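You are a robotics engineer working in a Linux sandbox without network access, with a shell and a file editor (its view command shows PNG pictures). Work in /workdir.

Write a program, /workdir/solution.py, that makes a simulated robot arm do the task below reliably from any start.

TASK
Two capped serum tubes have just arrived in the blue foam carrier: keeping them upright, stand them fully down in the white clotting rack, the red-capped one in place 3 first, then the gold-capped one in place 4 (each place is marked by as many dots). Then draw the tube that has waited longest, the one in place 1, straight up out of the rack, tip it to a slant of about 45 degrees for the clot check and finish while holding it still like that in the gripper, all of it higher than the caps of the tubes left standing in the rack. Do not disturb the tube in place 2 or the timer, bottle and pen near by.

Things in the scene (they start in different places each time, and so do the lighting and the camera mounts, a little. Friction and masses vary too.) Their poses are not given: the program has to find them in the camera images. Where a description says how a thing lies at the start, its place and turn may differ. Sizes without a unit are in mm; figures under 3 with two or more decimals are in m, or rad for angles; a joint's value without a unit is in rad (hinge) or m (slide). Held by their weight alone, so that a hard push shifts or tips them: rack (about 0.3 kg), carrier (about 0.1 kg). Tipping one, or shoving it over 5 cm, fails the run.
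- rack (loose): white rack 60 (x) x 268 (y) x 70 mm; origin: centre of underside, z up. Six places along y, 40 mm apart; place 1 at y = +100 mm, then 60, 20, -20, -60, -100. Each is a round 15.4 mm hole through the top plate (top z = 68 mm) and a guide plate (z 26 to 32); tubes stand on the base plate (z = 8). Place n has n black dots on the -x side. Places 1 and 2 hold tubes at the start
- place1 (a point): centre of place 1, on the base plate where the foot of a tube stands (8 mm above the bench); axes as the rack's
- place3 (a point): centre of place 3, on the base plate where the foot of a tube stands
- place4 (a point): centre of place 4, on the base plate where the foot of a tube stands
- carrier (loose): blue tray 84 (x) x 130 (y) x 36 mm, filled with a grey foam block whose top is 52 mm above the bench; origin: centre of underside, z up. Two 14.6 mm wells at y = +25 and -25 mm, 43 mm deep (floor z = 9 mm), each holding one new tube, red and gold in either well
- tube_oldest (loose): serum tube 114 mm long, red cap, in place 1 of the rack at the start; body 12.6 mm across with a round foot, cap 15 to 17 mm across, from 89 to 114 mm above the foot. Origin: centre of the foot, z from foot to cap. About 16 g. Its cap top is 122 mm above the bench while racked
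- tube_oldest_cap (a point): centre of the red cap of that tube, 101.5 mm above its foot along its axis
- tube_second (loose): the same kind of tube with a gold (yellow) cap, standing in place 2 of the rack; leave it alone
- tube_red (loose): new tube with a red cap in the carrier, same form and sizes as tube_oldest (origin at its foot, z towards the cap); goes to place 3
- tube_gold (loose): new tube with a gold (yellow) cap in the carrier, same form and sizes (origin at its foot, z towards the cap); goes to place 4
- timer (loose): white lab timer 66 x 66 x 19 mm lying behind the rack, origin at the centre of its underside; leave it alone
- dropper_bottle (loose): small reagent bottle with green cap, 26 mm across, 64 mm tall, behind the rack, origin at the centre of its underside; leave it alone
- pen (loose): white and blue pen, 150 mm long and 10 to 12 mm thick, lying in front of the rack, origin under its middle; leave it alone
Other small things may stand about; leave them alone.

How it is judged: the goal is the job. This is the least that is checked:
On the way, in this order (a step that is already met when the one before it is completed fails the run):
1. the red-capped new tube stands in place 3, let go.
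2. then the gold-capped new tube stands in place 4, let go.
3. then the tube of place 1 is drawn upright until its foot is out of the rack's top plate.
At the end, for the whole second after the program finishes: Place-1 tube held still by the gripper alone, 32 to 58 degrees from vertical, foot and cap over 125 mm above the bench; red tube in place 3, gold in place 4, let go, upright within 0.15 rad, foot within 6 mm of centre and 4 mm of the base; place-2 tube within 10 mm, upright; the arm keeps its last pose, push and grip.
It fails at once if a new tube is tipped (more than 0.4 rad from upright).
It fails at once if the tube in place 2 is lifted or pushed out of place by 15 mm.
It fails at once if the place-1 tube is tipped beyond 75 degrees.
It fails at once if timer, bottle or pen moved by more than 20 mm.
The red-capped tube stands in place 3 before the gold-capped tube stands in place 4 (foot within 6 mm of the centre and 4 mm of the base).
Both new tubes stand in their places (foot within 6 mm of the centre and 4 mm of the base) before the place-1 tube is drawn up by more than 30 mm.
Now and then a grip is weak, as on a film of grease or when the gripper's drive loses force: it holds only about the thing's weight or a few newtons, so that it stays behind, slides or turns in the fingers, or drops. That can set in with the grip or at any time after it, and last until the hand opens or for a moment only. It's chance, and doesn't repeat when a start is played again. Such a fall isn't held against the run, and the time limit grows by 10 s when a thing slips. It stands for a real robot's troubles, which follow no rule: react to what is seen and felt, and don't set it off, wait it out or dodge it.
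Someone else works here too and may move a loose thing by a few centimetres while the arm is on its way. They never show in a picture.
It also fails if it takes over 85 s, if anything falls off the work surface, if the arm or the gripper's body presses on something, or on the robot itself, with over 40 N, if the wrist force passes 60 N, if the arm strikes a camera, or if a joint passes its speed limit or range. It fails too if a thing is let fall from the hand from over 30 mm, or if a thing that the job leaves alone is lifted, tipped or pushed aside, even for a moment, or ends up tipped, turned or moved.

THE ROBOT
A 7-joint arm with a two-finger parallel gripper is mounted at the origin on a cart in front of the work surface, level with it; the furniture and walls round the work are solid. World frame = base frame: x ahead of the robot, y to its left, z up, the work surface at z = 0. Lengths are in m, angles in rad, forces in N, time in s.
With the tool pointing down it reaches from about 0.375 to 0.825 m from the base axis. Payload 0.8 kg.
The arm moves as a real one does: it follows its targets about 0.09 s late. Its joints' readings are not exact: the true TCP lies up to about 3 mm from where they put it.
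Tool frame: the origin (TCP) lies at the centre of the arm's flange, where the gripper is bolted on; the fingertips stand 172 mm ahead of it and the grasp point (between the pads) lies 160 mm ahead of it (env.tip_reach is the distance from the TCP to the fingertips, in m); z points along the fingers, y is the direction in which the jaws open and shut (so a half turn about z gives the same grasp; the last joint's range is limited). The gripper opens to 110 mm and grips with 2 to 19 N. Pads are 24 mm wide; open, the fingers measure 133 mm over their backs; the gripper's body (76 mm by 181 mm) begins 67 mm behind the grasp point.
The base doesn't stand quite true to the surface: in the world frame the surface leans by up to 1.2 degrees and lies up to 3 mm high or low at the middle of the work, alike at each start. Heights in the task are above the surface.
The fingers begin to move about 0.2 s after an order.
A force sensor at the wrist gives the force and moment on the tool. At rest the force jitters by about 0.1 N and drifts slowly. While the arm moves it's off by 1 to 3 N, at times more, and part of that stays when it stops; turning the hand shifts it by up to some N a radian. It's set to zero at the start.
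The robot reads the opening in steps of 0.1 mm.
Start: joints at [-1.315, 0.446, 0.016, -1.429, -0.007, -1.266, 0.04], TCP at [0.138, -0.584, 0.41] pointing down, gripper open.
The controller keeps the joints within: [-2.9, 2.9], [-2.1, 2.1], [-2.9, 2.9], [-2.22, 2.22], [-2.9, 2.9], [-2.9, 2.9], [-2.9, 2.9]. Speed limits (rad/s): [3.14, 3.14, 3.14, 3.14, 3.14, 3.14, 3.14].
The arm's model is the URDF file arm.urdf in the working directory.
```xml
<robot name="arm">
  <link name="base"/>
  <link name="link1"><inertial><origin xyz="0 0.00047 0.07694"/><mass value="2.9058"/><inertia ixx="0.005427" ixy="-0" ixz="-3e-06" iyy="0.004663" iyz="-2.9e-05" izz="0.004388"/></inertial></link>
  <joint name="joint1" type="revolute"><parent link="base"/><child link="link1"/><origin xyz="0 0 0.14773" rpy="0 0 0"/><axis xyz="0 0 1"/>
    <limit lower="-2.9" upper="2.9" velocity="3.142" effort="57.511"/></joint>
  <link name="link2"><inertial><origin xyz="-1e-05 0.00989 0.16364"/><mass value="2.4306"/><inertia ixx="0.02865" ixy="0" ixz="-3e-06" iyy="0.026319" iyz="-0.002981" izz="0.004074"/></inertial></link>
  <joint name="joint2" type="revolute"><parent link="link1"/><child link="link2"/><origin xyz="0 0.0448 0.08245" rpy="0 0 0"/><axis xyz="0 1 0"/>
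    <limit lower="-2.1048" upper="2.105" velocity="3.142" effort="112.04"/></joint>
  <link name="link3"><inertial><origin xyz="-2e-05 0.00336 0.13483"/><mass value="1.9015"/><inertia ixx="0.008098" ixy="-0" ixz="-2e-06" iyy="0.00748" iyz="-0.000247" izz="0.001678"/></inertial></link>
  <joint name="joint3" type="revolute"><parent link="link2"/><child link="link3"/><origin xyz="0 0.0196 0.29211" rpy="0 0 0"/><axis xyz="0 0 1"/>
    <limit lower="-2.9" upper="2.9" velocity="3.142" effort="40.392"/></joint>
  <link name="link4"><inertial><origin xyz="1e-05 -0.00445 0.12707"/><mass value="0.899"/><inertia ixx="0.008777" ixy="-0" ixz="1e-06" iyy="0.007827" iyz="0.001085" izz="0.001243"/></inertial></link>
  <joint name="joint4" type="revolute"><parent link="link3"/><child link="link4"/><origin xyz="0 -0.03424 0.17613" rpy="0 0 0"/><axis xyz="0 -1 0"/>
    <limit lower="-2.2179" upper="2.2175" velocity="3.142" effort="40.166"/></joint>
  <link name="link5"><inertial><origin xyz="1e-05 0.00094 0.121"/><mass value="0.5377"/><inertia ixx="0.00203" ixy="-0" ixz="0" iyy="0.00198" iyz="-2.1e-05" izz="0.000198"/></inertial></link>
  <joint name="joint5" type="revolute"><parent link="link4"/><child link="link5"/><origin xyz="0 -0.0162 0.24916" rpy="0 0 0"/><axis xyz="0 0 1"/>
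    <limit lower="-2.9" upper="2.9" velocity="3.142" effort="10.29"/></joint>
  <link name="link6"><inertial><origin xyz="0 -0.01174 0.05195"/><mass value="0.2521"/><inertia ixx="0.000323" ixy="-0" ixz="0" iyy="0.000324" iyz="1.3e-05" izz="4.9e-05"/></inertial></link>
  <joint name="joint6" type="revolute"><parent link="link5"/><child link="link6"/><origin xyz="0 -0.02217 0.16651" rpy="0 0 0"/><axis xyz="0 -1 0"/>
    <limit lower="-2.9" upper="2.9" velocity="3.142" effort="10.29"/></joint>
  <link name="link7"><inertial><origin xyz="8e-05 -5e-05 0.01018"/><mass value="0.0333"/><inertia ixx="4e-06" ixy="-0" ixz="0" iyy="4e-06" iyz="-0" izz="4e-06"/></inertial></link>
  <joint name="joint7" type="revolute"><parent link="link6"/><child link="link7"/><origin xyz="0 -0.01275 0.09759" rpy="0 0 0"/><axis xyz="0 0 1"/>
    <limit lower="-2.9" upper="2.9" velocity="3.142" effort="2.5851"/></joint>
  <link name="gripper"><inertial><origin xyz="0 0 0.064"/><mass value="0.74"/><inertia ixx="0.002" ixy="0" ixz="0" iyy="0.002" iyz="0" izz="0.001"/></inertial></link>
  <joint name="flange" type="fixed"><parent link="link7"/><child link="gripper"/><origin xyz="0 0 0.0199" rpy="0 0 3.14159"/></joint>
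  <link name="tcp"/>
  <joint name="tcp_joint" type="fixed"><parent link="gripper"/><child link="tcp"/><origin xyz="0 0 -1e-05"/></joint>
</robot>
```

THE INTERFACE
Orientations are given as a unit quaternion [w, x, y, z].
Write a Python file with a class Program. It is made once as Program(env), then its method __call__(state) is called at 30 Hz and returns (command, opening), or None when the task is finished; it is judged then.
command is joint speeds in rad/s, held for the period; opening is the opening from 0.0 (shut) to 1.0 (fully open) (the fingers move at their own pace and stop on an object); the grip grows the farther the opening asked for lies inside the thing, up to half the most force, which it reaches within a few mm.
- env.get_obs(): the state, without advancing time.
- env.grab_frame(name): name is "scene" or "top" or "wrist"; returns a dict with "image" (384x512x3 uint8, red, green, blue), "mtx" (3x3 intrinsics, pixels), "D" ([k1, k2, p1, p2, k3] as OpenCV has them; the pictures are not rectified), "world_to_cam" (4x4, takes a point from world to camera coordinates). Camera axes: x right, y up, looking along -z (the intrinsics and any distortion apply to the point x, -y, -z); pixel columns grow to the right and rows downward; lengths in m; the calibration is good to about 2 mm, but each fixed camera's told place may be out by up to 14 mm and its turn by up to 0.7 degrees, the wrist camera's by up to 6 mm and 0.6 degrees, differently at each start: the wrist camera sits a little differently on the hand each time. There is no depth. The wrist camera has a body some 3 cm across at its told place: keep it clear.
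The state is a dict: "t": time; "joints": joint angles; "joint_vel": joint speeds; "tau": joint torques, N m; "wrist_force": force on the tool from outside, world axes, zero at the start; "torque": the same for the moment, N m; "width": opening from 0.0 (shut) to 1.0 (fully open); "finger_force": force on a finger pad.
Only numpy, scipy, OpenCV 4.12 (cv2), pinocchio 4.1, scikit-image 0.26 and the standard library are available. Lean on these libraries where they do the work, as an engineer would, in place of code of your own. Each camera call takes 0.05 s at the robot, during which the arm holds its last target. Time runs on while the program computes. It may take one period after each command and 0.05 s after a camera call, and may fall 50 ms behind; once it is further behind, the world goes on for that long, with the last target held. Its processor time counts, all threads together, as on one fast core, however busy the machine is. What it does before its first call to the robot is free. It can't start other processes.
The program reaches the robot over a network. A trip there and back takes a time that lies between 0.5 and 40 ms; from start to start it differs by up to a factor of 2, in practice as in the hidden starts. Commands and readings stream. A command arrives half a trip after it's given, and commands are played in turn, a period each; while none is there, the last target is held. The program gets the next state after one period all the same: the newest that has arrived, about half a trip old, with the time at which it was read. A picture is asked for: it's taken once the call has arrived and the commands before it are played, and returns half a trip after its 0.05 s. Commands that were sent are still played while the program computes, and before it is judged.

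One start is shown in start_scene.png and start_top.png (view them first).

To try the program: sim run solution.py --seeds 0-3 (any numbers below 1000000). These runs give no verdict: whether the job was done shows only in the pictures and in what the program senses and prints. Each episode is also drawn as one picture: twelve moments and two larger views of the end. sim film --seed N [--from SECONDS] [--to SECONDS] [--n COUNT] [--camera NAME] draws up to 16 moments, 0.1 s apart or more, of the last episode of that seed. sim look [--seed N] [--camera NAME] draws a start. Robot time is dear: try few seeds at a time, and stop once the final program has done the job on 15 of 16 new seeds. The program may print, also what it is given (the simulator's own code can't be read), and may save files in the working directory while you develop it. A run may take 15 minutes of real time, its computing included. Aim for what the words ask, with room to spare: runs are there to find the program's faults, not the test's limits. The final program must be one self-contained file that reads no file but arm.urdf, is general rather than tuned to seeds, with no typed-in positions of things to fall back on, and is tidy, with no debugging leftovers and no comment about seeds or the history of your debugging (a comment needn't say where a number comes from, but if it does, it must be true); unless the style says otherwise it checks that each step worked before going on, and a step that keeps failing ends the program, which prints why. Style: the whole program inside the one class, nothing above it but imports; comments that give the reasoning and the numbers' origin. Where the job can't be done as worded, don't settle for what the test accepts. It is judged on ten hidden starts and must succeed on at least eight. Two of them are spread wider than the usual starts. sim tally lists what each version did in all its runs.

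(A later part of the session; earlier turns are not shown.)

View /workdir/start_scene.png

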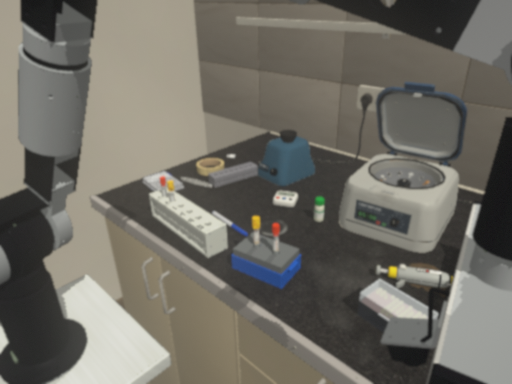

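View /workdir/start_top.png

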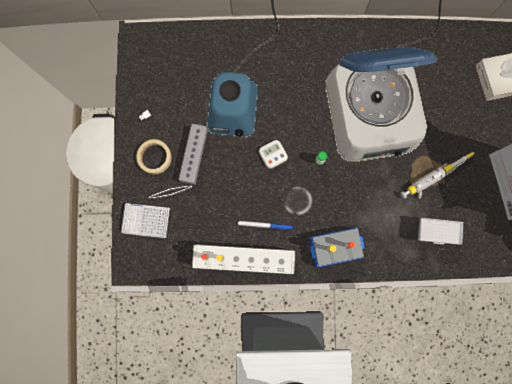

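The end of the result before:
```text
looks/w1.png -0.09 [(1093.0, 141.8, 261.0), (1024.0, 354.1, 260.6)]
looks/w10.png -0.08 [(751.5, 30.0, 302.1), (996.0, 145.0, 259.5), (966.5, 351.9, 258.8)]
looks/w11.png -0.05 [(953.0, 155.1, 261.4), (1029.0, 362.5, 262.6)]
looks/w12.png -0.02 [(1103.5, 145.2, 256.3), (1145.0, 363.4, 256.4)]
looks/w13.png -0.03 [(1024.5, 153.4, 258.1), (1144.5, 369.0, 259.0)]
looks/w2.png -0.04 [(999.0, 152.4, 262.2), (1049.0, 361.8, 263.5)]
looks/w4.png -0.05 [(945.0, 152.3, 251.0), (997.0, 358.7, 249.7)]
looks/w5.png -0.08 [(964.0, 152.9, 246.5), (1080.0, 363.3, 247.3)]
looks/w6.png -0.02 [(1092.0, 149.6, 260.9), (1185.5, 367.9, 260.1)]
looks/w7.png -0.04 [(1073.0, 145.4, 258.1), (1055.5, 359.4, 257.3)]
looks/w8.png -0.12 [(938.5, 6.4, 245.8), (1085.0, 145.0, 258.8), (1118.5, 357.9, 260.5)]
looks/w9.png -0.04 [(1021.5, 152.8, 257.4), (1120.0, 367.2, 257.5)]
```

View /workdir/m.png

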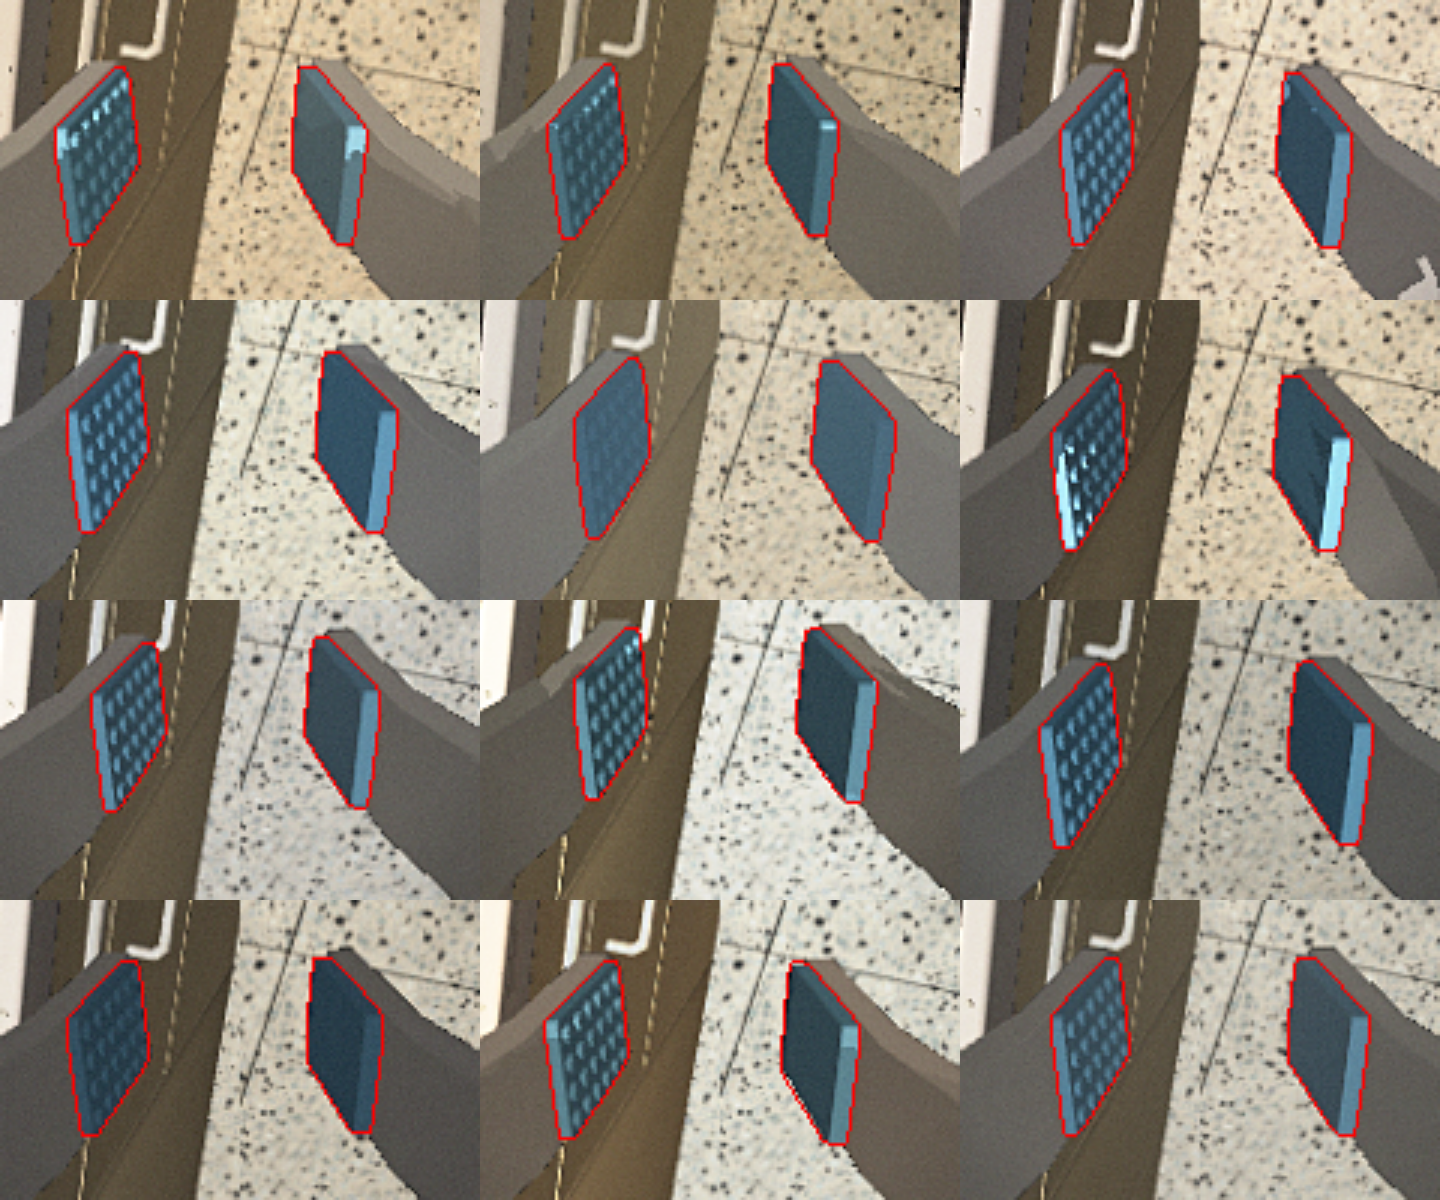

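```bash
cd /workdir; cat > solution.py <<'E'
from types import SimpleNamespace

import cv2
import numpy as np
import pinocchio as pin
from scipy.optimize import least_squares
from scipy.spatial import cKDTree


class Program:
    """Racks the two new serum tubes, then holds the oldest one at a slant.

    A tube has 1.4 mm of play in its hole, less than the errors of the arm and of the cameras.
    So the top camera only says where to look, and all fine work is relative, within one wrist
    picture: the cap against the finger pads, the tube's foot against the rack. The holes vanish
    in the hand's shadow, so the rack is located by its black dots.

    Tubes are taken by the cap from above, with the jaws opening across the row of places, clear
    of the neighbours. The "hand" frame is the tool frame moved to the grasp point. Each step is
    a generator that yields joint speeds. Units are m, rad, N and s.
    """

    class Setback(Exception):
        """A step did not work; the message says why."""

    # From the task description.
    PERIOD = 1 / 30
    STROKE = 0.110
    GRASP_REACH = 0.160
    JOINT_RANGE = np.array([2.9, 2.1, 2.9, 2.22, 2.9, 2.9, 2.9])
    FULL_GRIP = 9.5                     # half the most force: what a shut order gives
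    PLATE_Z, GUIDE_Z, BASE_Z = 0.068, 0.032, 0.008
    BODY_RADIUS = 0.0063
    CAP_LENGTH = 0.025
    FOOT_TO_CAP = 0.1015
    CAP_Z = 0.110                       # a standing cap's centre: 109.5 mm racked, 110.5 in a well

    # Measured in wrist pictures.
    DOT_ROWS_X, DOT_PITCH, DOT_SIZE = (-0.0185, -0.0247), 0.0066, 0.004
    CAP_RADII = {"red": (0.0055, 0.0077), "gold": (0.0078, 0.0081)}      # lower and upper end
    OPEN_PADS = np.array([[0.0005, -0.0563, -0.005], [0.0005, 0.0563, -0.005]])    # hand frame
    HUES = {"red": (-8, 10), "gold": (17, 35), "amber": (8, 26)}         # OpenCV's scale

    # Chosen.
    HOVER_Z = 0.175         # empty hand: the fingertips pass 40 mm above the caps
    CARRY_Z = 0.250         # loaded hand: the foot passes 30 mm above the caps
    CAP_IN_HAND = np.array([0, 0, -0.004])      # the whole cap lies on the pads
    OPEN = 0.040            # 11 mm to spare on each side of a cap
    EMPTY = 0.010           # jaws closer than this hold no part of a tube
    SLIP = 0.002            # a slide of about two pixels in the wrist picture
    BLOCKED = 4.0           # above the 1 to 3 N that the force sensor is off in motion
    SLANT = np.pi / 4
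    TRIES = 4

    def __init__(self, env):
        cv2.setNumThreads(1)
        self.env = env
        self.model = pin.buildModelFromUrdf("arm.urdf")
        tcp = self.model.frames[self.model.getFrameId("tcp")]
        grasp = tcp.placement * pin.SE3(np.eye(3), np.array([0, 0, self.GRASP_REACH]))
        self.hand_id = self.model.addFrame(
            pin.Frame("hand", tcp.parentJoint, grasp, pin.FrameType.OP_FRAME))
        self.data = self.model.createData()
        # Place n has up to three dots in a row beside its hole and the rest in a second row.
        self.dots = np.array([
            self.hole(n) + [x, (i - (count - 1) / 2) * self.DOT_PITCH, 0]
            for n in range(1, 7)
            for x, count in zip(self.DOT_ROWS_X, (min(n, 3), n - 3))
            for i in range(count)])
        self.state = None
        self.target = None          # joint target: the sum of the speeds sent
        self.opening = self.STROKE
        self.told_mount = None      # wrist camera in the hand frame, as told ...
        self.mount = None           # ... and as calibrated
        self.rack = None            # the rack's last seen pose
        self.new_caps = {}          # colour -> where that new tube's cap last stood
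        self.held = None            # the tube in the hand
        self.steps = self.job()

    def __call__(self, state):
        self.state = state
        speeds = next(self.steps, None)
        return None if speeds is None else (speeds, self.opening / self.STROKE)

    # ------------------------------------------------------------------ the job

    def job(self):
        self.target = np.array(self.state["joints"], float)
        for name, step, *args in (
                ("finding the rack and the carrier", self.survey),
                ("racking the red tube", self.rack_tube, "red", 3),
                ("racking the gold tube", self.rack_tube, "gold", 4),
                ("the clot check", self.clot_check)):
            for _ in range(self.TRIES):
                try:
                    yield from step(*args)
                    break
                except self.Setback as why:
                    print(f"{self.state['t']:.1f} s, {name}: {why}")
                    yield from self.wait(0.2)
            else:
                print(f"Stopped: {name} failed {self.TRIES} times, for the reasons above.")
                return
        print("Done: both new tubes are racked and the oldest is held at a slant.")

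    def survey(self):
        """Take the first pictures, while the arm is still out of the top camera's way."""
        yield from self.wait(0.1)
        self.calibrate_wrist()
        self.find_from_top()

    def rack_tube(self, colour, place):
        """Bring a new tube to its place, going on from wherever an earlier try has left it."""
        if not self.held:
            cap = self.new_caps[colour] = yield from self.locate(colour, self.new_caps[colour])
            if self.is_seated(cap, place):
                return
            yield from self.draw(colour, cap)
        yield from self.carry_to(place)
        self.new_caps[colour] = self.seat(place)
        yield from self.stand(place)
        cap = self.new_caps[colour] = yield from self.locate(colour, self.seat(place))
        if not self.is_seated(cap, place):
            raise self.Setback(f"the tube does not stand fully down in place {place}")

    def clot_check(self):
        """Draw the tube of place 1 and hold it still at a slant."""
        if self.held:       # the last try ended with a bad grip: rack the tube and take it anew
            yield from self.carry_to(1)
            yield from self.stand(1)
        cap = yield from self.locate("red", self.seat(1))
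        self.find_rack(self.picture("wrist"))
        if np.linalg.norm((cap - self.seat(1))[:2]) > 0.012:
            raise self.Setback("the red cap in view is not the one of place 1")
        yield from self.draw("red", cap)
        # Tipped about the hand's x, the tube lies on a pad and its weight cannot twist it in the
        # jaws. The fingers swing away from the base, which pulls the wrist in, so the hand goes
        # out to at least 0.58 m to keep the elbow within its range.
        pose = self.hand(self.target)
        point = pose.translation.copy()
        point[:2] *= max(1, 0.58 / np.linalg.norm(point[:2]))
        turned = pose.rotation @ pin.rpy.rpyToMatrix(self.SLANT, 0, 0)
        yield from self.move(pin.SE3(turned, point), speed=0.12)
        before = self.slide(self.picture("wrist"))
        yield from self.wait(0.5)
        after = self.slide(self.picture("wrist"))
        if abs(after - before) > self.SLIP / 3 or after > 3 * self.SLIP or self.grip_is_weak():
            raise self.Setback("the slanted tube is not held fast")

    # ------------------------------------------------------------------ handling a tube

    def locate(self, colour, guess):
        """Triangulate a standing cap near `guess`; the open hand ends above it."""
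        yield from self.release()
        yield from self.rise(self.HOVER_Z)
        rays = []
        # Both views are from one height, so that an error in the camera's pitch cancels in depth.
        for aside in (0.05, 0):
            point = guess + aside * self.rack.rotation[:, 1]
            yield from self.move(self.upright([*point[:2], self.HOVER_Z]))
            view = self.picture("wrist")
            guess = self.find_cap(view, colour, np.array([*guess[:2], self.CAP_Z]), within=0.08)
            rays.append((view.pose.translation, self.unit(guess - view.pose.translation)))
        (eye_a, ray_a), (eye_b, ray_b) = rays
        depths = np.linalg.lstsq(np.c_[ray_a, -ray_b], eye_b - eye_a, rcond=None)[0]
        cap = eye_b + depths[1] * ray_b
        # A tube caught on the guide plate stands 24 mm high; the bench may be 12 mm off level.
        miss = np.linalg.norm(eye_a + depths[0] * ray_a - cap)
        if miss > 0.003 or not -0.012 < cap[2] - self.CAP_Z < 0.036:
            raise self.Setback(f"two views of the {colour} cap disagree: it may have been moved")
        return cap

    def is_seated(self, cap, place):
        """Whether a cap just located is that of a tube fully down in the place."""
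        if np.linalg.norm(cap - self.seat(place)) > 0.07:
            return False
        self.find_rack(self.picture("wrist"))
        off = cap - self.seat(place)
        # Leaning in its holes shifts a cap by up to 4 mm.
        return np.linalg.norm(off[:2]) < 0.008 and abs(off[2]) < 0.008

    def draw(self, colour, cap):
        """Grip the located tube by its cap and draw it straight up to carrying height."""
        yield from self.move(self.upright([*cap[:2], cap[2] + 0.035]))
        cap = self.find_cap(self.picture("wrist"), colour, cap, within=0.006)
        grip = self.upright(cap + self.CAP_IN_HAND)
        if (yield from self.move(grip, speed=0.08, guard=self.BLOCKED)):
            raise self.Setback("the fingers met something on the way down to the cap")
        self.find_cap(self.picture("wrist"), colour, cap, within=0.005)
        self.opening = 0
        yield from self.wait(0.65)          # 0.2 s until the fingers start, 0.3 s of travel
        view = self.picture("wrist")
        if not self.EMPTY < self.gap() < 0.020:
            raise self.Setback("the jaws did not close on the cap")
        in_hand = view.hand.actInv(self.find_cap(view, colour, cap, within=0.008))
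        self.held = SimpleNamespace(colour=colour, cap=in_hand)
        # After 20 mm the tube is still guided by its hole, so a bad grip is easily undone.
        yield from self.rise(grip.translation[2] + 0.020, speed=0.08)
        slide = self.slide(self.picture("wrist"))
        if slide > self.SLIP or self.grip_is_weak():
            yield from self.move(self.shifted([0, 0, min(slide - 0.020, 0)]), 0.08, self.BLOCKED)
            yield from self.release()
            raise self.Setback("the grip was weak, so the tube was set down again")
        yield from self.rise(self.CARRY_Z, speed=0.2)

    def carry_to(self, place):
        """Carry the held tube over a place, and follow the rack if it has been moved."""
        for _ in range(self.TRIES):
            yield from self.rise(self.CARRY_Z)
            aim = self.seat(place)[:2]
            yield from self.move(self.upright([*aim, self.CARRY_Z]))
            self.find_rack(self.picture("wrist"))
            if np.linalg.norm(self.seat(place)[:2] - aim) < 0.010:
                return
        raise self.Setback("the rack does not stay in one place")

    def stand(self, place):
        """Lower the held tube from carrying height on to the base of a place, and let go."""
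        view = self.picture("wrist")
        hang = self.held.cap[2] + self.slide(view) + self.FOOT_TO_CAP
        above = self.hole(place) + [0, 0, 0.012]
        yield from self.move(self.upright(self.rack.act(above) + [0, 0, hang + 0.004]), speed=0.2)
        # Measure foot and hole in the same picture; turn the tube plumb and take out the offset.
        for _ in range(6):
            view = self.picture("wrist")
            self.find_rack(view)
            foot, axis = self.find_foot(view)
            error = self.rack.act(above) - foot
            lean = np.cross(axis, [0, 0, 1])
            if np.linalg.norm(error[:2]) < 0.0006 and np.linalg.norm(lean) < 0.015:
                break
            if np.linalg.norm(error[:2]) > 0.020:
                raise self.Setback("the hole is no longer under the tube")
            turn = pin.exp3(lean)
            yield from self.move(pin.SE3(turn, foot + error - turn @ foot) * self.hand(self.target))
        else:
            raise self.Setback("the tube's foot does not come to rest over the hole")

        # Go down briskly to 4 mm above the base, then creep on until the base is felt.
        start = self.hand(self.target)
        drop = self.rack.actInv(foot)[2] - self.BASE_Z
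        if not (yield from self.move(self.shifted([0, 0, 0.004 - drop]), 0.07, self.BLOCKED)):
            yield from self.move(self.shifted([0, 0, -0.008]), speed=0.015, guard=1.5)
        short = drop - (view.hand.translation[2] - self.hand(self.state["joints"]).translation[2])
        if short - self.slide(self.picture("wrist")) + self.slide(view) > 0.008:
            yield from self.move(start, speed=0.1)
            raise self.Setback("the tube caught on its way down")
        yield from self.release()

    def release(self):
        self.held = None
        was_shut, self.opening = self.opening == 0, self.OPEN
        if was_shut:
            yield from self.wait(0.55)
        if self.gap() < 0.025:
            raise self.Setback("the jaws do not open")

    def gap(self):
        return self.state["width"] * self.STROKE

    def grip_is_weak(self):
        return self.state["finger_force"] < 0.6 * self.FULL_GRIP

    # ------------------------------------------------------------------ geometry and motion

    @staticmethod
    def unit(vector):
        return vector / np.linalg.norm(vector)

    def hole(self, place):
        """The mouth of a place, in the rack's frame."""
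        return np.array([0, 0.140 - 0.040 * place, self.PLATE_Z])

    def seat(self, place):
        """Where the cap of a tube standing in a place is, in the world."""
        return self.rack.act(self.hole(place)) + [0, 0, self.CAP_Z - self.PLATE_Z]

    def hand(self, joints):
        pin.framesForwardKinematics(self.model, self.data, np.asarray(joints))
        return self.data.oMf[self.hand_id].copy()

    def upright(self, point):
        """The hand pointing down at a point, jaws across the rack, camera towards place 6."""
        yaw = pin.rpy.matrixToRpy(self.rack.rotation)[2]
        return pin.SE3(pin.rpy.rpyToMatrix(np.pi, 0, yaw - np.pi / 2), np.array(point, float))

    def shifted(self, offset):
        pose = self.hand(self.target)
        return pin.SE3(pose.rotation, pose.translation + offset)

    def solve_joints(self, pose, joints):
        """Newton steps from a nearby solution. Joint 3 stays as it is, keeping the elbow up."""
        for _ in range(20):
            error = pin.log6(self.hand(joints).actInv(pose)).vector
            if np.abs(error).max() < 1e-6 and np.all(np.abs(joints) < self.JOINT_RANGE - 0.01):
                return joints
            jacobian = pin.computeFrameJacobian(self.model, self.data, joints, self.hand_id)
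            jacobian[:, 2] = 0
            joints = joints + jacobian.T @ np.linalg.solve(
                jacobian @ jacobian.T + 1e-6 * np.eye(6), error)
        raise self.Setback(f"the point {pose.translation.round(3)} is out of reach")

    def move(self, goal, speed=0.45, guard=None):
        """Move the hand along a straight line, with minimum jerk, and let it settle.

        With a guard, stop once the wrist force has changed by that much, and return True.
        """
        start = self.hand(self.target)
        shift = goal.translation - start.translation
        turn = pin.log3(goal.rotation @ start.rotation.T)
        # This profile peaks at 1.875 L/T in speed and 5.77 L/T^2 in acceleration, which is kept to
        # 1 m/s^2. A turn counts as the path of the flange round the grasp point.
        length = np.linalg.norm(shift) + self.GRASP_REACH * np.linalg.norm(turn)
        count = int(np.ceil(max(1.875 * length / speed, np.sqrt(5.77 * length), 0.2) / self.PERIOD))
        self.solve_joints(goal, self.target)        # refuse a goal out of reach before setting off
        force = np.array(self.state["wrist_force"])
        touched = False
        for u in np.arange(1, count + 1) / count:
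            touched = bool(guard) and np.linalg.norm(self.state["wrist_force"] - force) > guard
            if touched:
                # The target runs ahead of the arm: take it back to where the arm is.
                yield from self.send(np.array(self.state["joints"]))
                break
            s = u ** 3 * (10 - 15 * u + 6 * u ** 2)
            pose = pin.SE3(pin.exp3(s * turn) @ start.rotation, start.translation + s * shift)
            yield from self.send(self.solve_joints(pose, self.target))
        yield from self.wait(0.2)                   # twice the arm's lag
        return touched

    def rise(self, height, speed=0.3):
        up = height - self.hand(self.target).translation[2]
        if up > 0.001:
            yield from self.move(self.shifted([0, 0, up]), speed)

    def wait(self, seconds):
        for _ in range(round(seconds / self.PERIOD)):
            yield from self.send(self.target)

    def send(self, joints):
        """Spend one period going to `joints`, and notice if the tube has left the hand."""
        speeds = (joints - self.target) / self.PERIOD
        speeds /= max(1, np.abs(speeds).max() / 2.5)        # the limit is 3.14 rad/s
        self.target = self.target + speeds * self.PERIOD
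        yield speeds
        if self.held and self.gap() < self.EMPTY:
            self.held = None
            raise self.Setback("the tube slipped out of the fingers")

    # ------------------------------------------------------------------ cameras

    def picture(self, camera):
        """A picture with the camera's pose in OpenCV's axes, and for the wrist the hand's pose."""
        frame = self.env.grab_frame(camera)
        pose = pin.SE3(np.linalg.inv(frame["world_to_cam"]) @ np.diag([1.0, -1, -1, 1]))
        view = SimpleNamespace(rgb=frame["image"], pose=pose,
                               hsv=cv2.cvtColor(frame["image"], cv2.COLOR_RGB2HSV),
                               mtx=np.array(frame["mtx"], float), lens=np.array(frame["D"], float))
        if camera == "wrist" and self.mount is not None:
            view.hand = pose * self.told_mount.inverse()
            view.pose = view.hand * self.mount
        return view

    @staticmethod
    def project(view, points):
        local = (np.reshape(points, (-1, 3)) - view.pose.translation) @ view.pose.rotation
        return cv2.projectPoints(local, np.zeros(3), np.zeros(3), view.mtx, view.lens)[0][:, 0]

    @staticmethod
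    def on_plane(view, pixels, point, normal=(0, 0, 1)):
        """Where the rays through some pixels meet the plane through a point."""
        if len(pixels) == 0:
            return np.empty((0, 3))
        flat = cv2.undistortPoints(np.array(pixels, float)[:, None], view.mtx, view.lens)[:, 0]
        rays = np.c_[flat, np.ones(len(flat))] @ view.pose.rotation.T
        eye = view.pose.translation
        return eye + rays * ((point - eye) @ normal / (rays @ normal))[:, None]

    @staticmethod
    def centroid(shape):
        moments = cv2.moments(shape)
        return np.array([moments["m10"], moments["m01"]]) / max(moments["m00"], 1e-9)

    def colour_mask(self, view, colour, saturation):
        low, high = self.HUES[colour]
        hue, sat, value = cv2.split(view.hsv)
        in_hue = (hue.astype(np.int16) - low) % 180 <= high - low
        return (in_hue & (sat > saturation) & (value > 40)).astype(np.uint8)

    def calibrate_wrist(self):
        """Shift the wrist camera's told place until the open pads appear where they really are.

        What is left is its turn of up to 0.6 degrees, which hardly affects relative measures.
        """
        self.mount = None
        view = self.picture("wrist")
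        told = view.pose = self.told_mount = self.hand(self.state["joints"]).actInv(view.pose)
        red, green, blue = cv2.split(cv2.GaussianBlur(view.rgb.astype(np.float32), (3, 3), 0.6))
        # The pads are bluer than the grey gripper body in the last rows, whatever the light.
        blueness = (blue - red) / (blue + red + 10)
        mask = ((blueness > np.median(blueness[-10:]) + 0.09) & (green > 30)).astype(np.uint8)
        mask = cv2.morphologyEx(mask, cv2.MORPH_OPEN, np.ones((3, 3)))
        outlines = cv2.findContours(mask, cv2.RETR_EXTERNAL, cv2.CHAIN_APPROX_NONE)[0]
        blobs = np.reshape([self.centroid(hull) for hull in map(cv2.convexHull, outlines)
                            if 700 < cv2.contourArea(hull) < 1500], (-1, 2))    # a pad: 1050 px
        distances, nearest = cKDTree(blobs).query(self.project(view, self.OPEN_PADS))
        if distances.max() > 30:
            raise self.Setback("the finger pads do not show in the wrist picture")
        shift = least_squares(
            lambda x: (self.project(view, self.OPEN_PADS - x) - blobs[nearest]).ravel(),
            np.zeros(3), x_scale=0.001).x
        self.mount = pin.SE3(told.rotation, told.translation + shift)

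    def find_from_top(self):
        """Find two pairs of a red and a gold cap: one on a white bar, one within a blue rim."""
        view = self.picture("top")
        caps = {}
        for colour in self.CAP_RADII:
            _, _, stats, centres = cv2.connectedComponentsWithStats(
                self.colour_mask(view, colour, 110))
            area = stats[:, cv2.CC_STAT_AREA]                   # a cap covers about 35 px
            caps[colour] = self.on_plane(view, centres[(area > 7) & (area < 130)],
                                         np.array([0, 0, self.CAP_Z]))
        white = cv2.inRange(view.hsv, (0, 0, 130), (180, 80, 255))
        blue = cv2.dilate(cv2.inRange(view.hsv, (100, 110, 50), (125, 255, 255)), np.ones((7, 7)))
        plate = [(x, y, self.PLATE_Z) for x in (-0.012, 0.015) for y in np.linspace(-0.12, 0.12, 25)]
        rim = [(x, y, 0.036) for x in np.linspace(-0.035, 0.035, 8) for y in (-0.065, 0.065)]

        def share(mask, pose, points):
            pixels = self.project(view, points @ pose.rotation.T + pose.translation)
            return cv2.remap(mask, pixels[None].astype(np.float32), None, cv2.INTER_LINEAR).mean() / 255

        racks, carriers = [(0, None)], [(0, None)]
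        for red in caps["red"]:
            for gold in caps["gold"]:
                apart = red - gold
                yaw, middle = np.arctan2(-apart[0], apart[1]), (red + gold) * [0.5, 0.5, 0]
                if abs(np.linalg.norm(apart) - 0.050) < 0.014:
                    pose = pin.SE3(pin.rpy.rpyToMatrix(0, 0, yaw), middle)
                    carriers.append((share(blue, pose, rim), {"red": red, "gold": gold}))
                if abs(np.linalg.norm(apart) - 0.040) < 0.012:
                    # Leaning tubes give the rack's direction only roughly.
                    for off in sorted(np.linspace(-0.24, 0.24, 13), key=abs):
                        turn = pin.rpy.rpyToMatrix(0, 0, yaw + off)
                        pose = pin.SE3(turn, middle - 0.080 * turn[:, 1])
                        racks.append((share(white, pose, plate), pose))
        on_white, self.rack = max(racks, key=lambda found: found[0])
        on_blue, self.new_caps = max(carriers, key=lambda found: found[0])
        if on_white < 0.6:
            raise self.Setback("no white rack with a red and a gold cap in the top picture")
        if on_blue < 0.25:
            raise self.Setback("no blue carrier with a red and a gold cap in the top picture")

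    def find_cap(self, view, colour, guess, within, in_hand=False):
        """The centre of the cap nearest to `guess`, by laying its outline over its colour.

        One picture fixes two coordinates. A standing cap is taken to be at the height of the guess;
        a held one at the guess's x in the hand, as it slides only along the fingers.
        """
        axes = view.hand.rotation * [1, -1, -1] if in_hand else np.eye(3)
        normal = axes[:, 0 if in_hand else 2]
        rims = np.array([(radius * np.cos(a), radius * np.sin(a), end * self.CAP_LENGTH / 2)
                         for radius, end in zip(self.CAP_RADII[colour], (-1, 1))
                         for a in np.linspace(0, 2 * np.pi, 24, endpoint=False)]) @ axes.T
        mask = self.colour_mask(view, colour, 150)
        _, _, stats, centres = cv2.connectedComponentsWithStats(mask)
        spots = self.on_plane(view, centres[1:][stats[1:, cv2.CC_STAT_AREA] > 100], guess, normal)
        for cap in sorted(spots, key=lambda spot: np.linalg.norm(spot - guess)):
            if np.linalg.norm(cap - guess) > within + 0.020:
                break
            # Only pixels near the outline count, so serum or another cap behind cannot pull it.
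            for _ in range(6):
                outline = cv2.convexHull(self.project(view, cap + rims).astype(np.float32))
                window = cv2.fillConvexPoly(np.zeros_like(mask), outline.round().astype(np.int32), 1)
                seen = mask & cv2.dilate(window, np.ones((5, 5)))
                step = self.centroid(seen) - self.centroid(outline)
                cap = self.on_plane(view, self.project(view, cap) + step, guess, normal)[0]
                if np.linalg.norm(step) < 0.2:
                    break
            if seen.sum() > 0.7 * cv2.contourArea(outline) and np.linalg.norm(cap - guess) < within:
                return cap
        raise self.Setback(f"no {colour} cap within {within * 1000:.0f} mm of where it should be")

    def held_cap(self, view):
        return self.find_cap(view, self.held.colour, view.hand.act(self.held.cap), 0.035, True)

    def slide(self, view):
        """How far the held tube has slid out of the fingers since it was gripped."""
        return view.hand.actInv(self.held_cap(view))[2] - self.held.cap[2]

    def find_foot(self, view):
        """The held tube's foot and axis, from its round amber end seen against the rack."""
        cap, eye = self.held_cap(view), view.pose.translation
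        length = self.FOOT_TO_CAP - self.BODY_RADIUS        # to the centre of the round end
        plumb = cap + length * view.hand.rotation[:, 2]
        cap_pixel, expected = self.project(view, [cap, plumb])
        radius = view.mtx[0, 0] * self.BODY_RADIUS / view.pose.actInv(plumb)[2]
        half_disc = round(np.pi * radius ** 2 / 2)
        mask = cv2.morphologyEx(self.colour_mask(view, "amber", 90), cv2.MORPH_OPEN, np.ones((3, 3)))
        _, labels, stats, centres = cv2.connectedComponentsWithStats(mask)
        area = stats[:, cv2.CC_STAT_AREA]
        distances = np.where((area > half_disc) & (area < 6 * half_disc),
                             np.linalg.norm(centres - expected, axis=1), np.inf)
        if distances.min() > 5 * radius:
            raise self.Setback("the held tube's foot does not show")
        # The far end of the blob is a half disc, whose centroid lies 4r/3pi beyond its centre.
        pixels = np.argwhere(labels == distances.argmin())[:, ::-1]
        along = self.unit(pixels.mean(axis=0) - cap_pixel)
        tip = pixels[np.argsort(pixels @ along)[-half_disc:]].mean(axis=0)
        centre = tip - along * 4 * radius / (3 * np.pi)
        # That centre is on this ray, at the tube's length from the cap.
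        ray = self.unit(self.on_plane(view, [centre], plumb)[0] - eye)
        nearest = eye + ray * (ray @ (cap - eye))
        ball = nearest + ray * np.sqrt(max(length ** 2 - np.sum((nearest - cap) ** 2), 0))
        axis = self.unit(cap - ball)
        return ball - self.BODY_RADIUS * axis, axis

    def find_dots(self, view):
        """The pixels of small black spots on a light ground."""
        size = view.mtx[0, 0] * self.DOT_SIZE / (view.pose.translation[2] - self.PLATE_Z)
        grey = cv2.cvtColor(view.rgb, cv2.COLOR_RGB2GRAY)
        width = int(1.6 * size + 2) | 1
        ground = cv2.morphologyEx(grey, cv2.MORPH_CLOSE,
                                  cv2.getStructuringElement(cv2.MORPH_ELLIPSE, (width, width)))
        # A shadow leaves about 45 % of the plate's brightness, a dot 25 % at most.
        dark = (grey < 0.4 * ground) & (ground > 60)
        _, _, stats, centres = cv2.connectedComponentsWithStats(dark.astype(np.uint8), connectivity=4)
        fill = stats[:, cv2.CC_STAT_AREA] / (np.pi / 4 * size ** 2)
        extent = stats[:, [cv2.CC_STAT_WIDTH, cv2.CC_STAT_HEIGHT]].max(axis=1)
        return centres[(fill > 0.2) & (fill < 1.8) & (extent < 1.5 * size + 1)]

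    def find_rack(self, view):
        """Update the rack's pose from its dots in a wrist picture."""
        pixels = self.find_dots(view)
        points = self.on_plane(view, pixels, self.rack.act(self.hole(3)))
        local = (points - self.rack.translation) @ self.rack.rotation
        near = (np.abs(local[:, 0] - self.DOT_ROWS_X[0]) < 0.075) & (np.abs(local[:, 1]) < 0.18)
        pixels, points = pixels[near], points[near]

        # Each pair of spots that could be a pair of dots proposes a placing of the whole pattern
        # (as complex numbers, their ratio is its turn and scale). The best covered placing wins.
        spots = points @ [1, 1j, 0]
        dots = self.dots @ self.rack.rotation.T @ [1, 1j, 0]
        i, j = np.nonzero(local[near, 1, None] - local[near, 1] > 0.06)
        a, b = np.nonzero(np.abs(self.dots[:, 1, None] - self.dots[:, 1] - 0.080) < 0.001)
        ratio = (spots[i] - spots[j])[:, None] / (dots[a] - dots[b])
        u, v = np.nonzero((np.abs(np.abs(ratio) - 1) < 0.06) & (np.abs(np.angle(ratio)) < 0.5))
        if len(u) == 0:
            raise self.Setback("the rack's dots do not show")
        placings = spots[i[u], None] + ratio[u, v, None] * (dots - dots[a[v], None])
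        misses, partners = cKDTree(points[:, :2]).query(
            np.stack([placings.real, placings.imag], axis=-1), distance_upper_bound=0.002)
        best = np.argmin(np.sum(np.minimum(misses, 0.002) ** 2, axis=1))
        matched = np.isfinite(misses[best])
        if matched.sum() < 9:           # from above place 1 only the first 10 dots are in view
            raise self.Setback("too few of the rack's dots show")
        model, pixels = self.dots[matched], pixels[partners[best, matched]]

        def pose(x):
            return pin.SE3(pin.rpy.rpyToMatrix(x[3:]), x[:3])

        def residuals(x):
            # A narrow strip of dots hardly shows a lean, so 0.02 rad of it costs as much as a pixel.
            seen = self.project(view, model @ pose(x).rotation.T + x[:3])
            return np.r_[(seen - pixels).ravel(), x[3:5] / 0.02]

        start = np.r_[self.rack.translation, pin.rpy.matrixToRpy(self.rack.rotation)]
        fit = least_squares(residuals, start, method="lm")
        if np.sqrt(np.mean(fit.fun ** 2)) > 0.6:        # a true match leaves about 0.2 px
            raise self.Setback("the spots in view do not fit the rack's dots")
        self.rack = pose(fit.x)
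E
cat > dev/tail.py <<'E'

import pickle, time
_Base = Program
class Program(_Base):
    def __init__(s, env):
        super().__init__(env); s.out=[]; s.trace=[]; s.log=[]; s.wk=False
        np.set_printoptions(precision=1,suppress=True,linewidth=200)
    def L(s,*a): s.log.append('%.2f '%s.state['t']+' '.join(str(x) for x in a))
    def __call__(s, st):
        try: r=super().__call__(st)
        except Exception:
            import traceback; print(traceback.format_exc()); r=None
        s.trace.append(np.r_[st['t'],s.hand(st['joints']).translation,st['wrist_force'],st['torque'],st['width']*110,st['finger_force'],bool(s.held)])
        w=bool(s.held) and s.grip_is_weak()
        if w!=s.wk: print('  [dev] weak',w,round(st['t'],2),round(st['finger_force'],2)); s.wk=w
        if r is None or (w and len(s.trace)%3==0 and s.gap()<.012): s.dump(r is None)
        return r
    def dump(s,say=True):
        tag='%d'%(int(s.out[1][1]['mtx'][0,0]*1e4)%1000000)
        pickle.dump(s.out,open('/workdir/data/r_%s.pkl'%tag,'wb')); np.save('/workdir/data/r_%s.npy'%tag,np.array(s.trace)); open('/workdir/data/r_%s.txt'%tag,'w').write('\n'.join(s.log)+'\n')
        if say: print('  [dev] tag',tag)
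    def picture(s,c):
        v=super().picture(c); s.out.append((c,dict(image=v.rgb,mtx=v.mtx,D=v.lens,pose=v.pose.homogeneous.copy(),hand=v.hand.homogeneous.copy() if hasattr(v,'hand') else None,rack=s.rack.homogeneous.copy() if s.rack is not None else None,held=dict(vars(s.held)) if s.held else None),dict(s.state))); return v
    def calibrate_wrist(s):
        super().calibrate_wrist(); s.L('mount',(s.mount.translation-s.told_mount.translation)*1e3)
    def find_cap(s,v,c,g,within,in_hand=False):
        r=super().find_cap(v,c,g,within,in_hand); s.L('#%d'%(len(s.out)-1),'cap',c,r*1e3,'hand',v.hand.actInv(r)*1e3,'gap %.1f'%(s.gap()*1e3)); return r
    def slide(s,v):
        r=super().slide(v)
        if abs(r)>.0012: print('  [dev] slide %.1f at %.1f'%(r*1e3,s.state['t']))
        return r
    def find_rack(s,v):
        o=s.rack.translation.copy(); super().find_rack(v); s.L('#%d'%(len(s.out)-1),'rack',s.rack.act(s.hole(3))*1e3,np.degrees(pin.rpy.matrixToRpy(s.rack.rotation)))
        if np.linalg.norm(o-s.rack.translation)>.02: print('  [dev] rack shift',(s.rack.translation-o)*1e3,round(s.state['t'],1))
    def find_foot(s,v):
        f,a=super().find_foot(v); s.L('foot in rack',s.rack.actInv(f)*1e3,'hand',v.hand.actInv(f)*1e3,'lean',np.degrees(a[:2])); return f,a
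    def locate(s,c,g):
        r=yield from super().locate(c,g); s.L('located',c,r*1e3,'in rack',s.rack.actInv(r)*1e3)
        if np.linalg.norm(r-g)>.02: print('  [dev] cap shift',(r-g)*1e3,round(s.state['t'],1))
        return r
    def move(s,g,speed=.45,guard=None):
        n=len(s.trace); r=yield from super().move(g,speed,guard)
        F=np.array(s.trace[n-1:])[:,4:7]; F=F-F[0]; s.L('  move',g.translation*1e3,'guard',guard,r,'z %.1f'%(s.trace[-1][3]*1e3),'Fpk',F[np.abs(F).argmax(0),range(3)]); return r
E
cat > dev/run.sh <<'E'
cd /workdir; cat solution.py dev/tail.py > dev/logged.py; sim run dev/logged.py --seeds $1
E
bash dev/run.sh 1; cat data/r_*.txt
```

```text
seed 1: ran (2.34 s)
  peaks (forces smoothed over 0.04 s; joint_speed as a share of its limit): {'wrist_N': 0.07, 'joint_speed': 0.0}
  printed:
    0.1 s, racking the red tube: the point [ 0.4 -0.1  0.2] is out of reach
    0.4 s, racking the red tube: the point [ 0.4 -0.1  0.2] is out of reach
    0.6 s, racking the red tube: the point [ 0.4 -0.1  0.2] is out of reach
    0.8 s, racking the red tube: the point [ 0.4 -0.1  0.2] is out of reach
    Stopped: racking the red tube failed 4 times, for the reasons above.
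      [dev] tag 996177
seed 1 drawn, picture: /workdir/pics/film_6_1.png
1 run
0.09 mount [3.4 4.7 1.9]
```

```bash
cd /workdir; python3 - <<'E'
s=open('solution.py').read()
a=s.index("        self.solve_joints(goal, self.target) "); b=s.index("        yield from self.wait(0.2)                   # twice")
s=s[:a]+'''        path = [self.target]            # solved ahead, so that a bad goal is refused at rest
        for u in np.arange(1, count + 1) / count:
            s = u ** 3 * (10 - 15 * u + 6 * u ** 2)
            pose = pin.SE3(pin.exp3(s * turn) @ start.rotation, start.translation + s * shift)
            path.append(self.solve_joints(pose, path[-1]))
        force = np.array(self.state["wrist_force"])
        for joints in path[1:]:
            touched = bool(guard) and np.linalg.norm(self.state["wrist_force"] - force) > guard
            if touched:
                # The target runs ahead of the arm: take it back to where the arm is.
                yield from self.send(np.array(self.state["joints"]))
                break
            yield from self.send(joints)
'''+s[b:]
open('solution.py','w').write(s)
E
rm data/r_*; bash dev/run.sh 1; cat data/r_*.txt
```

```text
seed 1: ran (32.48 s)
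  peaks (forces smoothed over 0.04 s; joint_speed as a share of its limit): {'wrist_N': 1.28, 'joint_speed': 0.32}
  printed:
      [dev] cap shift [ 11.1 -16.5  -7.6] 3.8
    15.0 s, racking the red tube: the tube's foot does not come to rest over the hole
    20.3 s, racking the red tube: the tube's foot does not come to rest over the hole
    25.7 s, racking the red tube: the tube's foot does not come to rest over the hole
    31.0 s, racking the red tube: the tube's foot does not come to rest over the hole
    Stopped: racking the red tube failed 4 times, for the reasons above.
      [dev] tag 996177
seed 1 drawn, picture: /workdir/pics/film_7_1.png
1 run
0.09 mount [3.4 4.7 1.9]
2.89   move [422.4 -78.5 175. ] guard None False z 175.6 Fpk [2.7 2.5 3.3]
2.89 #2 cap red [ 446.5 -143.4  110. ] hand [68.7 -6.5 65.6] gap 40.0
3.80   move [ 446.5 -143.4  175. ] guard None False z 175.4 Fpk [-1.9 -1.   1.2]
3.80 #3 cap red [ 446.9 -145.9  110. ] hand [ 2.3  0.8 65.4] gap 40.0
3.80 located red [ 446.4 -143.4  102.4] in rack [ -58.2 -336.2  102.4]
4.53   move [ 446.4 -143.4  137.4] guard None False z 138.4 Fpk [ 1.1 -0.9  1.3]
4.53 #4 cap red [ 445.9 -142.8  102.4] hand [-1.4  1.8 36. ] gap 40.0
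5.73   move [ 445.9 -142.8   98.4] guard 4.0 False z 98.9 Fpk [-0.7 -0.9 -1.1]
5.73 #5 cap red [ 445.5 -142.2  102.4] hand [-1.3  0.5 -3.5] gap 40.0
6.47 #6 cap red [ 445.9 -142.   102.4] hand [-1.4  0.1 -3.5] gap 14.8
7.24   move [ 445.9 -142.8  118.4] guard None False z 118.3 Fpk [-1. -1. -2.]
7.24 #7 cap red [ 445.1 -142.   121.7] hand [-1.4  0.1 -3.3] gap 14.8
8.78   move [ 445.9 -142.8  250. ] guard None False z 250.6 Fpk [1.2 1.4 1.8]
10.51   move [410.7 215.8 250. ] guard None False z 251.0 Fpk [ 1.5 -1.9  2. ]
10.51 #8 rack [423.2 203.6  65.2] [ 0.1 -0.  16.2]
11.14   move [423.2 203.6 250. ] guard None False z 250.5 Fpk [-1.2  1.1  1.1]
11.14 #9 rack [423.1 203.4  65.6] [ 0.1 -0.  16.2]
11.14 #10 cap red [423.1 205.1 254.1] hand [-1.4  0.  -3.6] gap 14.8
12.15   move [423.1 203.3 179.5] guard None False z 180.9 Fpk [-1.4 -2.   1.7]
12.15 #11 rack [422.8 202.9  65.6] [ 0.1 -0.  16.1]
12.15 #11 cap red [423.8 205.3 185.1] hand [-1.4  0.2 -4.3] gap 14.8
12.15 foot in rack [ 3.  22.2 86. ] hand [-1.4 -0.8 97.2] lean [-0.7 -0.3]
12.65   move [422.  200.9 173.6] guard None False z 174.2 Fpk [-0.6 -0.4  1. ]
12.65 #12 rack [422.7 202.8  65.6] [ 0.2 -0.  16.1]
12.65 #12 cap red [422.2 201.9 177.5] hand [-1.4  0.  -3.4] gap 14.8
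12.65 foot in rack [-1.  19.4 78.4] hand [-1.7 -0.8 98.1] lean [ 0.2 -0. ]
13.12   move [422.5 201.7 175.1] guard None False z 174.2 Fpk [-0.5  0.3  0.3]
13.12 #13 rack [422.8 202.9  65.4] [-0.1 -0.  16.1]
13.12 #13 cap red [422.2 202.1 177.5] hand [-1.4  0.  -3.4] gap 14.8
13.12 foot in rack [-1.2 19.5 78.6] hand [-1.7 -0.8 98.1] lean [ 0.2 -0.1]
13.58   move [423.1 202.6 176.5] guard None False z 175.2 Fpk [ 0.4 -0.6 -0.3]
13.58 #14 rack [422.7 202.9  65.2] [-0.  -0.  16.1]
13.58 #14 cap red [421.9 203.3 179. ] hand [-1.4  0.1 -3.4] gap 14.8
13.58 foot in rack [-0.6 20.5 80.2] hand [-1.7 -0.9 98.1] lean [-0.   0.1]
14.05   move [423.9 202.2 176.3] guard None False z 177.2 Fpk [-0.6 -0.4 -0.7]
14.05 #15 rack [422.8 202.9  65.4] [ 0.   0.  16.1]
14.05 #15 cap red [423.4 204.4 180.9] hand [-1.4  0.1 -3.7] gap 14.8
14.05 foot in rack [ 1.5 21.2 82.1] hand [-1.6 -0.8 97.8] lean [-0.2 -0. ]
14.53   move [423.2 200.6 174.2] guard None False z 177.2 Fpk [-0.4  0.6  0.7]
14.53 #16 rack [422.8 202.8  65.3] [ 0.  -0.  16.1]
14.53 #16 cap red [424.5 202.9 180.6] hand [-1.4  0.1 -3.4] gap 14.8
14.53 foot in rack [ 2.  19.9 81.8] hand [-1.7 -0.8 98.1] lean [-0.2 -0.2]
14.99   move [421.5 200.5 172.4] guard None False z 173.7 Fpk [ 0.5 -0.5 -0.5]
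16.09   move [421.5 200.5 250. ] guard None False z 248.7 Fpk [-1.1  1.1 -1.3]
16.49   move [422.8 202.8 250. ] guard None False z 251.9 Fpk [-0.9  0.7  0.6]
16.49 #17 rack [423.2 203.4  65.4] [ 0.1 -0.  16. ]
16.49 #18 cap red [423.9 204.9 255.5] hand [-1.4  0.  -3.6] gap 14.8
17.49   move [423.2 203.3 179.3] guard None False z 180.9 Fpk [1.1 1.3 2.3]
17.49 #19 rack [422.8 202.9  65.1] [ 0.1 -0.  16.1]
17.49 #19 cap red [423.1 205.1 185.1] hand [-1.4  0.2 -4.3] gap 14.8
17.49 foot in rack [ 2.2 22.3 86.5] hand [-1.4 -0.7 97.2] lean [-0.7 -0.3]
18.00   move [422.8 201.  172.8] guard None False z 173.1 Fpk [ 0.6  0.6 -0.5]
18.00 #20 rack [422.7 202.8  65.2] [ 0.1 -0.  16.1]
18.00 #20 cap red [422.2 203.6 176.5] hand [-1.4  0.1 -3.3] gap 14.8
18.00 foot in rack [-0.5 21.  77.8] hand [-1.7 -0.9 98.2] lean [ 0.2 -0. ]
18.47   move [423.2 200.2 175. ] guard None False z 173.6 Fpk [-0.4 -0.4  0.2]
18.47 #21 rack [422.7 202.9  65.3] [-0.1 -0.  16.1]
18.47 #21 cap red [422.8 201.6 177.2] hand [-1.4  0.1 -3.3] gap 14.8
18.47 foot in rack [-0.5 18.7 78.4] hand [-1.7 -0.9 98.2] lean [0.2 0. ]
18.93   move [423.1 201.5 176.7] guard None False z 176.5 Fpk [0.3 0.6 0.5]
18.93 #22 rack [422.7 202.8  65.6] [ 0.1 -0.  16.1]
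18.93 #22 cap red [422.9 201.2 179.9] hand [-1.4  0.  -3.3] gap 14.8
18.93 foot in rack [-0.3 18.5 80.8] hand [-1.7 -0.8 98.1] lean [-0. -0.]
19.40   move [422.9 203.1 175.8] guard None False z 176.8 Fpk [-0.4 -0.5 -0.5]
19.40 #23 rack [422.8 202.9  65.4] [ 0.  -0.  16.1]
19.40 #23 cap red [422.2 204.2 180.7] hand [-1.4  0.1 -3.7] gap 14.8
19.40 foot in rack [ 0.1 21.4 81.9] hand [-1.8 -0.8 97.8] lean [-0.1 -0.1]
19.88   move [423.5 201.8 174. ] guard None False z 175.2 Fpk [-0.7  0.5  0.5]
19.88 #24 rack [422.7 202.8  65.3] [ 0.1 -0.  16.1]
19.88 #24 cap red [423.1 204.6 178.5] hand [-1.4  0.1 -3.5] gap 14.8
19.88 foot in rack [ 0.9 21.6 79.8] hand [-1.6 -0.7 98. ] lean [-0.   0.1]
20.34   move [423.1 200.  174.2] guard None False z 174.9 Fpk [-0.5  0.7  0.4]
21.41   move [423.1 200.  250. ] guard None False z 249.6 Fpk [-1.9 -2.  -1.1]
21.81   move [422.7 202.8 250. ] guard None False z 251.7 Fpk [0.6 0.5 0.6]
21.81 #25 rack [423.1 203.3  65.4] [ 0.2 -0.  16.1]
21.81 #26 cap red [424.3 203.8 255.3] hand [-1.4  0.  -3.6] gap 14.8
22.81   move [423.1 203.3 179.4] guard None False z 181.0 Fpk [ 1.3 -1.1  1.2]
22.81 #27 rack [422.9 202.8  65.3] [ 0.1 -0.  16.1]
22.81 #27 cap red [423.1 205.1 185.3] hand [-1.4  0.2 -4.3] gap 14.8
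22.81 foot in rack [ 2.1 22.2 86.4] hand [-1.3 -0.7 97.2] lean [-0.7 -0.3]
23.31   move [422.8 201.  172.9] guard None False z 173.3 Fpk [-0.8  0.6 -1. ]
23.31 #28 rack [422.7 202.8  65.2] [ 0.  -0.  16.1]
23.31 #28 cap red [422.4 203.4 176.6] hand [-1.4  0.1 -3.3] gap 14.8
23.31 foot in rack [-0.4 20.8 77.9] hand [-1.7 -0.8 98.2] lean [ 0.2 -0. ]
23.78   move [423.1 200.4 175. ] guard None False z 173.6 Fpk [0.4 0.3 0.3]
23.78 #29 rack [422.7 202.9  65.6] [ 0.1 -0.  16.1]
23.78 #29 cap red [422.7 202.  177.3] hand [-1.4  0.1 -3.4] gap 14.8
23.78 foot in rack [-0.4 19.3 78.2] hand [-1.7 -0.9 98.1] lean [ 0.1 -0. ]
24.25   move [423.1 201.3 176.8] guard None False z 176.6 Fpk [ 0.2  0.5 -0.3]
24.25 #30 rack [422.7 202.9  65.6] [ 0.2 -0.  16.1]
24.25 #30 cap red [422.6 201.2 179.9] hand [-1.4  0.  -3.3] gap 14.8
24.25 foot in rack [-0.6 18.4 80.8] hand [-1.7 -0.8 98.1] lean [0. 0.]
24.72   move [423.3 203.  176. ] guard None False z 177.2 Fpk [ 0.6 -0.5 -0.5]
24.72 #31 rack [422.8 202.9  65.7] [ 0.1 -0.  16.1]
24.72 #31 cap red [422.8 203.9 181. ] hand [-1.4  0.1 -3.7] gap 14.8
24.72 foot in rack [ 0.6 21.  81.9] hand [-1.6 -0.8 97.8] lean [-0.2  0. ]
25.18   move [423.3 201.9 174.1] guard None False z 175.4 Fpk [ 0.4 -0.6 -0.5]
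25.18 #32 rack [422.7 202.8  65.2] [-0.1 -0.  16.1]
25.18 #32 cap red [423.1 204.5 178.7] hand [-1.4  0.1 -3.5] gap 14.8
25.18 foot in rack [ 1.  21.6 80.1] hand [-1.8 -0.8 98. ] lean [-0.  -0.1]
25.66   move [422.8 200.2 174.1] guard None False z 175.1 Fpk [-0.6  0.3 -0.4]
26.73   move [422.8 200.2 250. ] guard None False z 249.1 Fpk [ 1.7  1.1 -1.8]
27.12   move [422.7 202.8 250. ] guard None False z 252.0 Fpk [0.6 0.6 0.7]
27.12 #33 rack [423.1 203.4  65.3] [-0.  -0.  16.1]
27.12 #34 cap red [424.4 203.9 255.5] hand [-1.4  0.  -3.6] gap 14.8
28.12   move [423.1 203.4 179.2] guard None False z 180.8 Fpk [-1.1 -1.   1.5]
28.12 #35 rack [422.8 202.8  65.4] [ 0.1 -0.  16.1]
28.12 #35 cap red [423.  205.1 184.9] hand [-1.4  0.2 -4.2] gap 14.8
28.12 foot in rack [ 2.1 22.4 86. ] hand [-1.4 -0.7 97.3] lean [-0.7 -0.3]
28.62   move [422.9 201.  173.2] guard None False z 173.6 Fpk [ 0.7 -0.8 -0.4]
28.62 #36 rack [422.8 202.9  65.5] [-0.  -0.  16.1]
28.62 #36 cap red [422.4 203.8 176.9] hand [-1.4  0.  -3.3] gap 14.8
28.62 foot in rack [-0.4 21.1 77.9] hand [-1.8 -0.8 98.2] lean [ 0.2 -0.1]
29.10   move [423.3 200.2 175.3] guard None False z 174.0 Fpk [ 0.3  0.3 -0.4]
29.10 #37 rack [422.8 202.8  65.3] [ 0.1 -0.  16. ]
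29.10 #37 cap red [423.2 201.6 177.7] hand [-1.4  0.1 -3.4] gap 14.8
29.10 foot in rack [-0.3 18.7 78.9] hand [-1.7 -0.8 98.1] lean [0.1 0.1]
29.57   move [423.  201.4 176.5] guard None False z 176.9 Fpk [-0.4 -0.6  0.3]
29.57 #38 rack [422.7 202.9  65.4] [ 0.  -0.  16.1]
29.57 #38 cap red [423.4 201.6 180.2] hand [-1.4  0.  -3.3] gap 14.8
29.57 foot in rack [ 0.6 18.7 81.3] hand [-1.8 -0.9 98.2] lean [-0.2 -0.1]
30.03   move [422.3 202.6 175.2] guard None False z 176.9 Fpk [-0.5  0.3  0.6]
30.03 #39 rack [422.7 202.9  65.5] [ 0.1 -0.  16.1]
30.03 #39 cap red [422.3 203.7 180.6] hand [-1.4  0.1 -3.7] gap 14.8
30.03 foot in rack [ 0.1 20.9 81.6] hand [-1.7 -0.8 97.8] lean [-0.1 -0. ]
30.50   move [422.8 201.8 173.6] guard None False z 174.1 Fpk [-0.5 -0.3  0.6]
30.50 #40 rack [422.6 202.9  65.5] [-0.1  0.  16.2]
30.50 #40 cap red [421.8 203.9 177.4] hand [-1.4  0.1 -3.4] gap 14.8
30.50 foot in rack [-0.8 21.1 78.4] hand [-1.7 -0.9 98.1] lean [0.2 0.1]
30.97   move [423.6 200.8 175.2] guard None False z 174.0 Fpk [-1.  -0.4  0.5]
```

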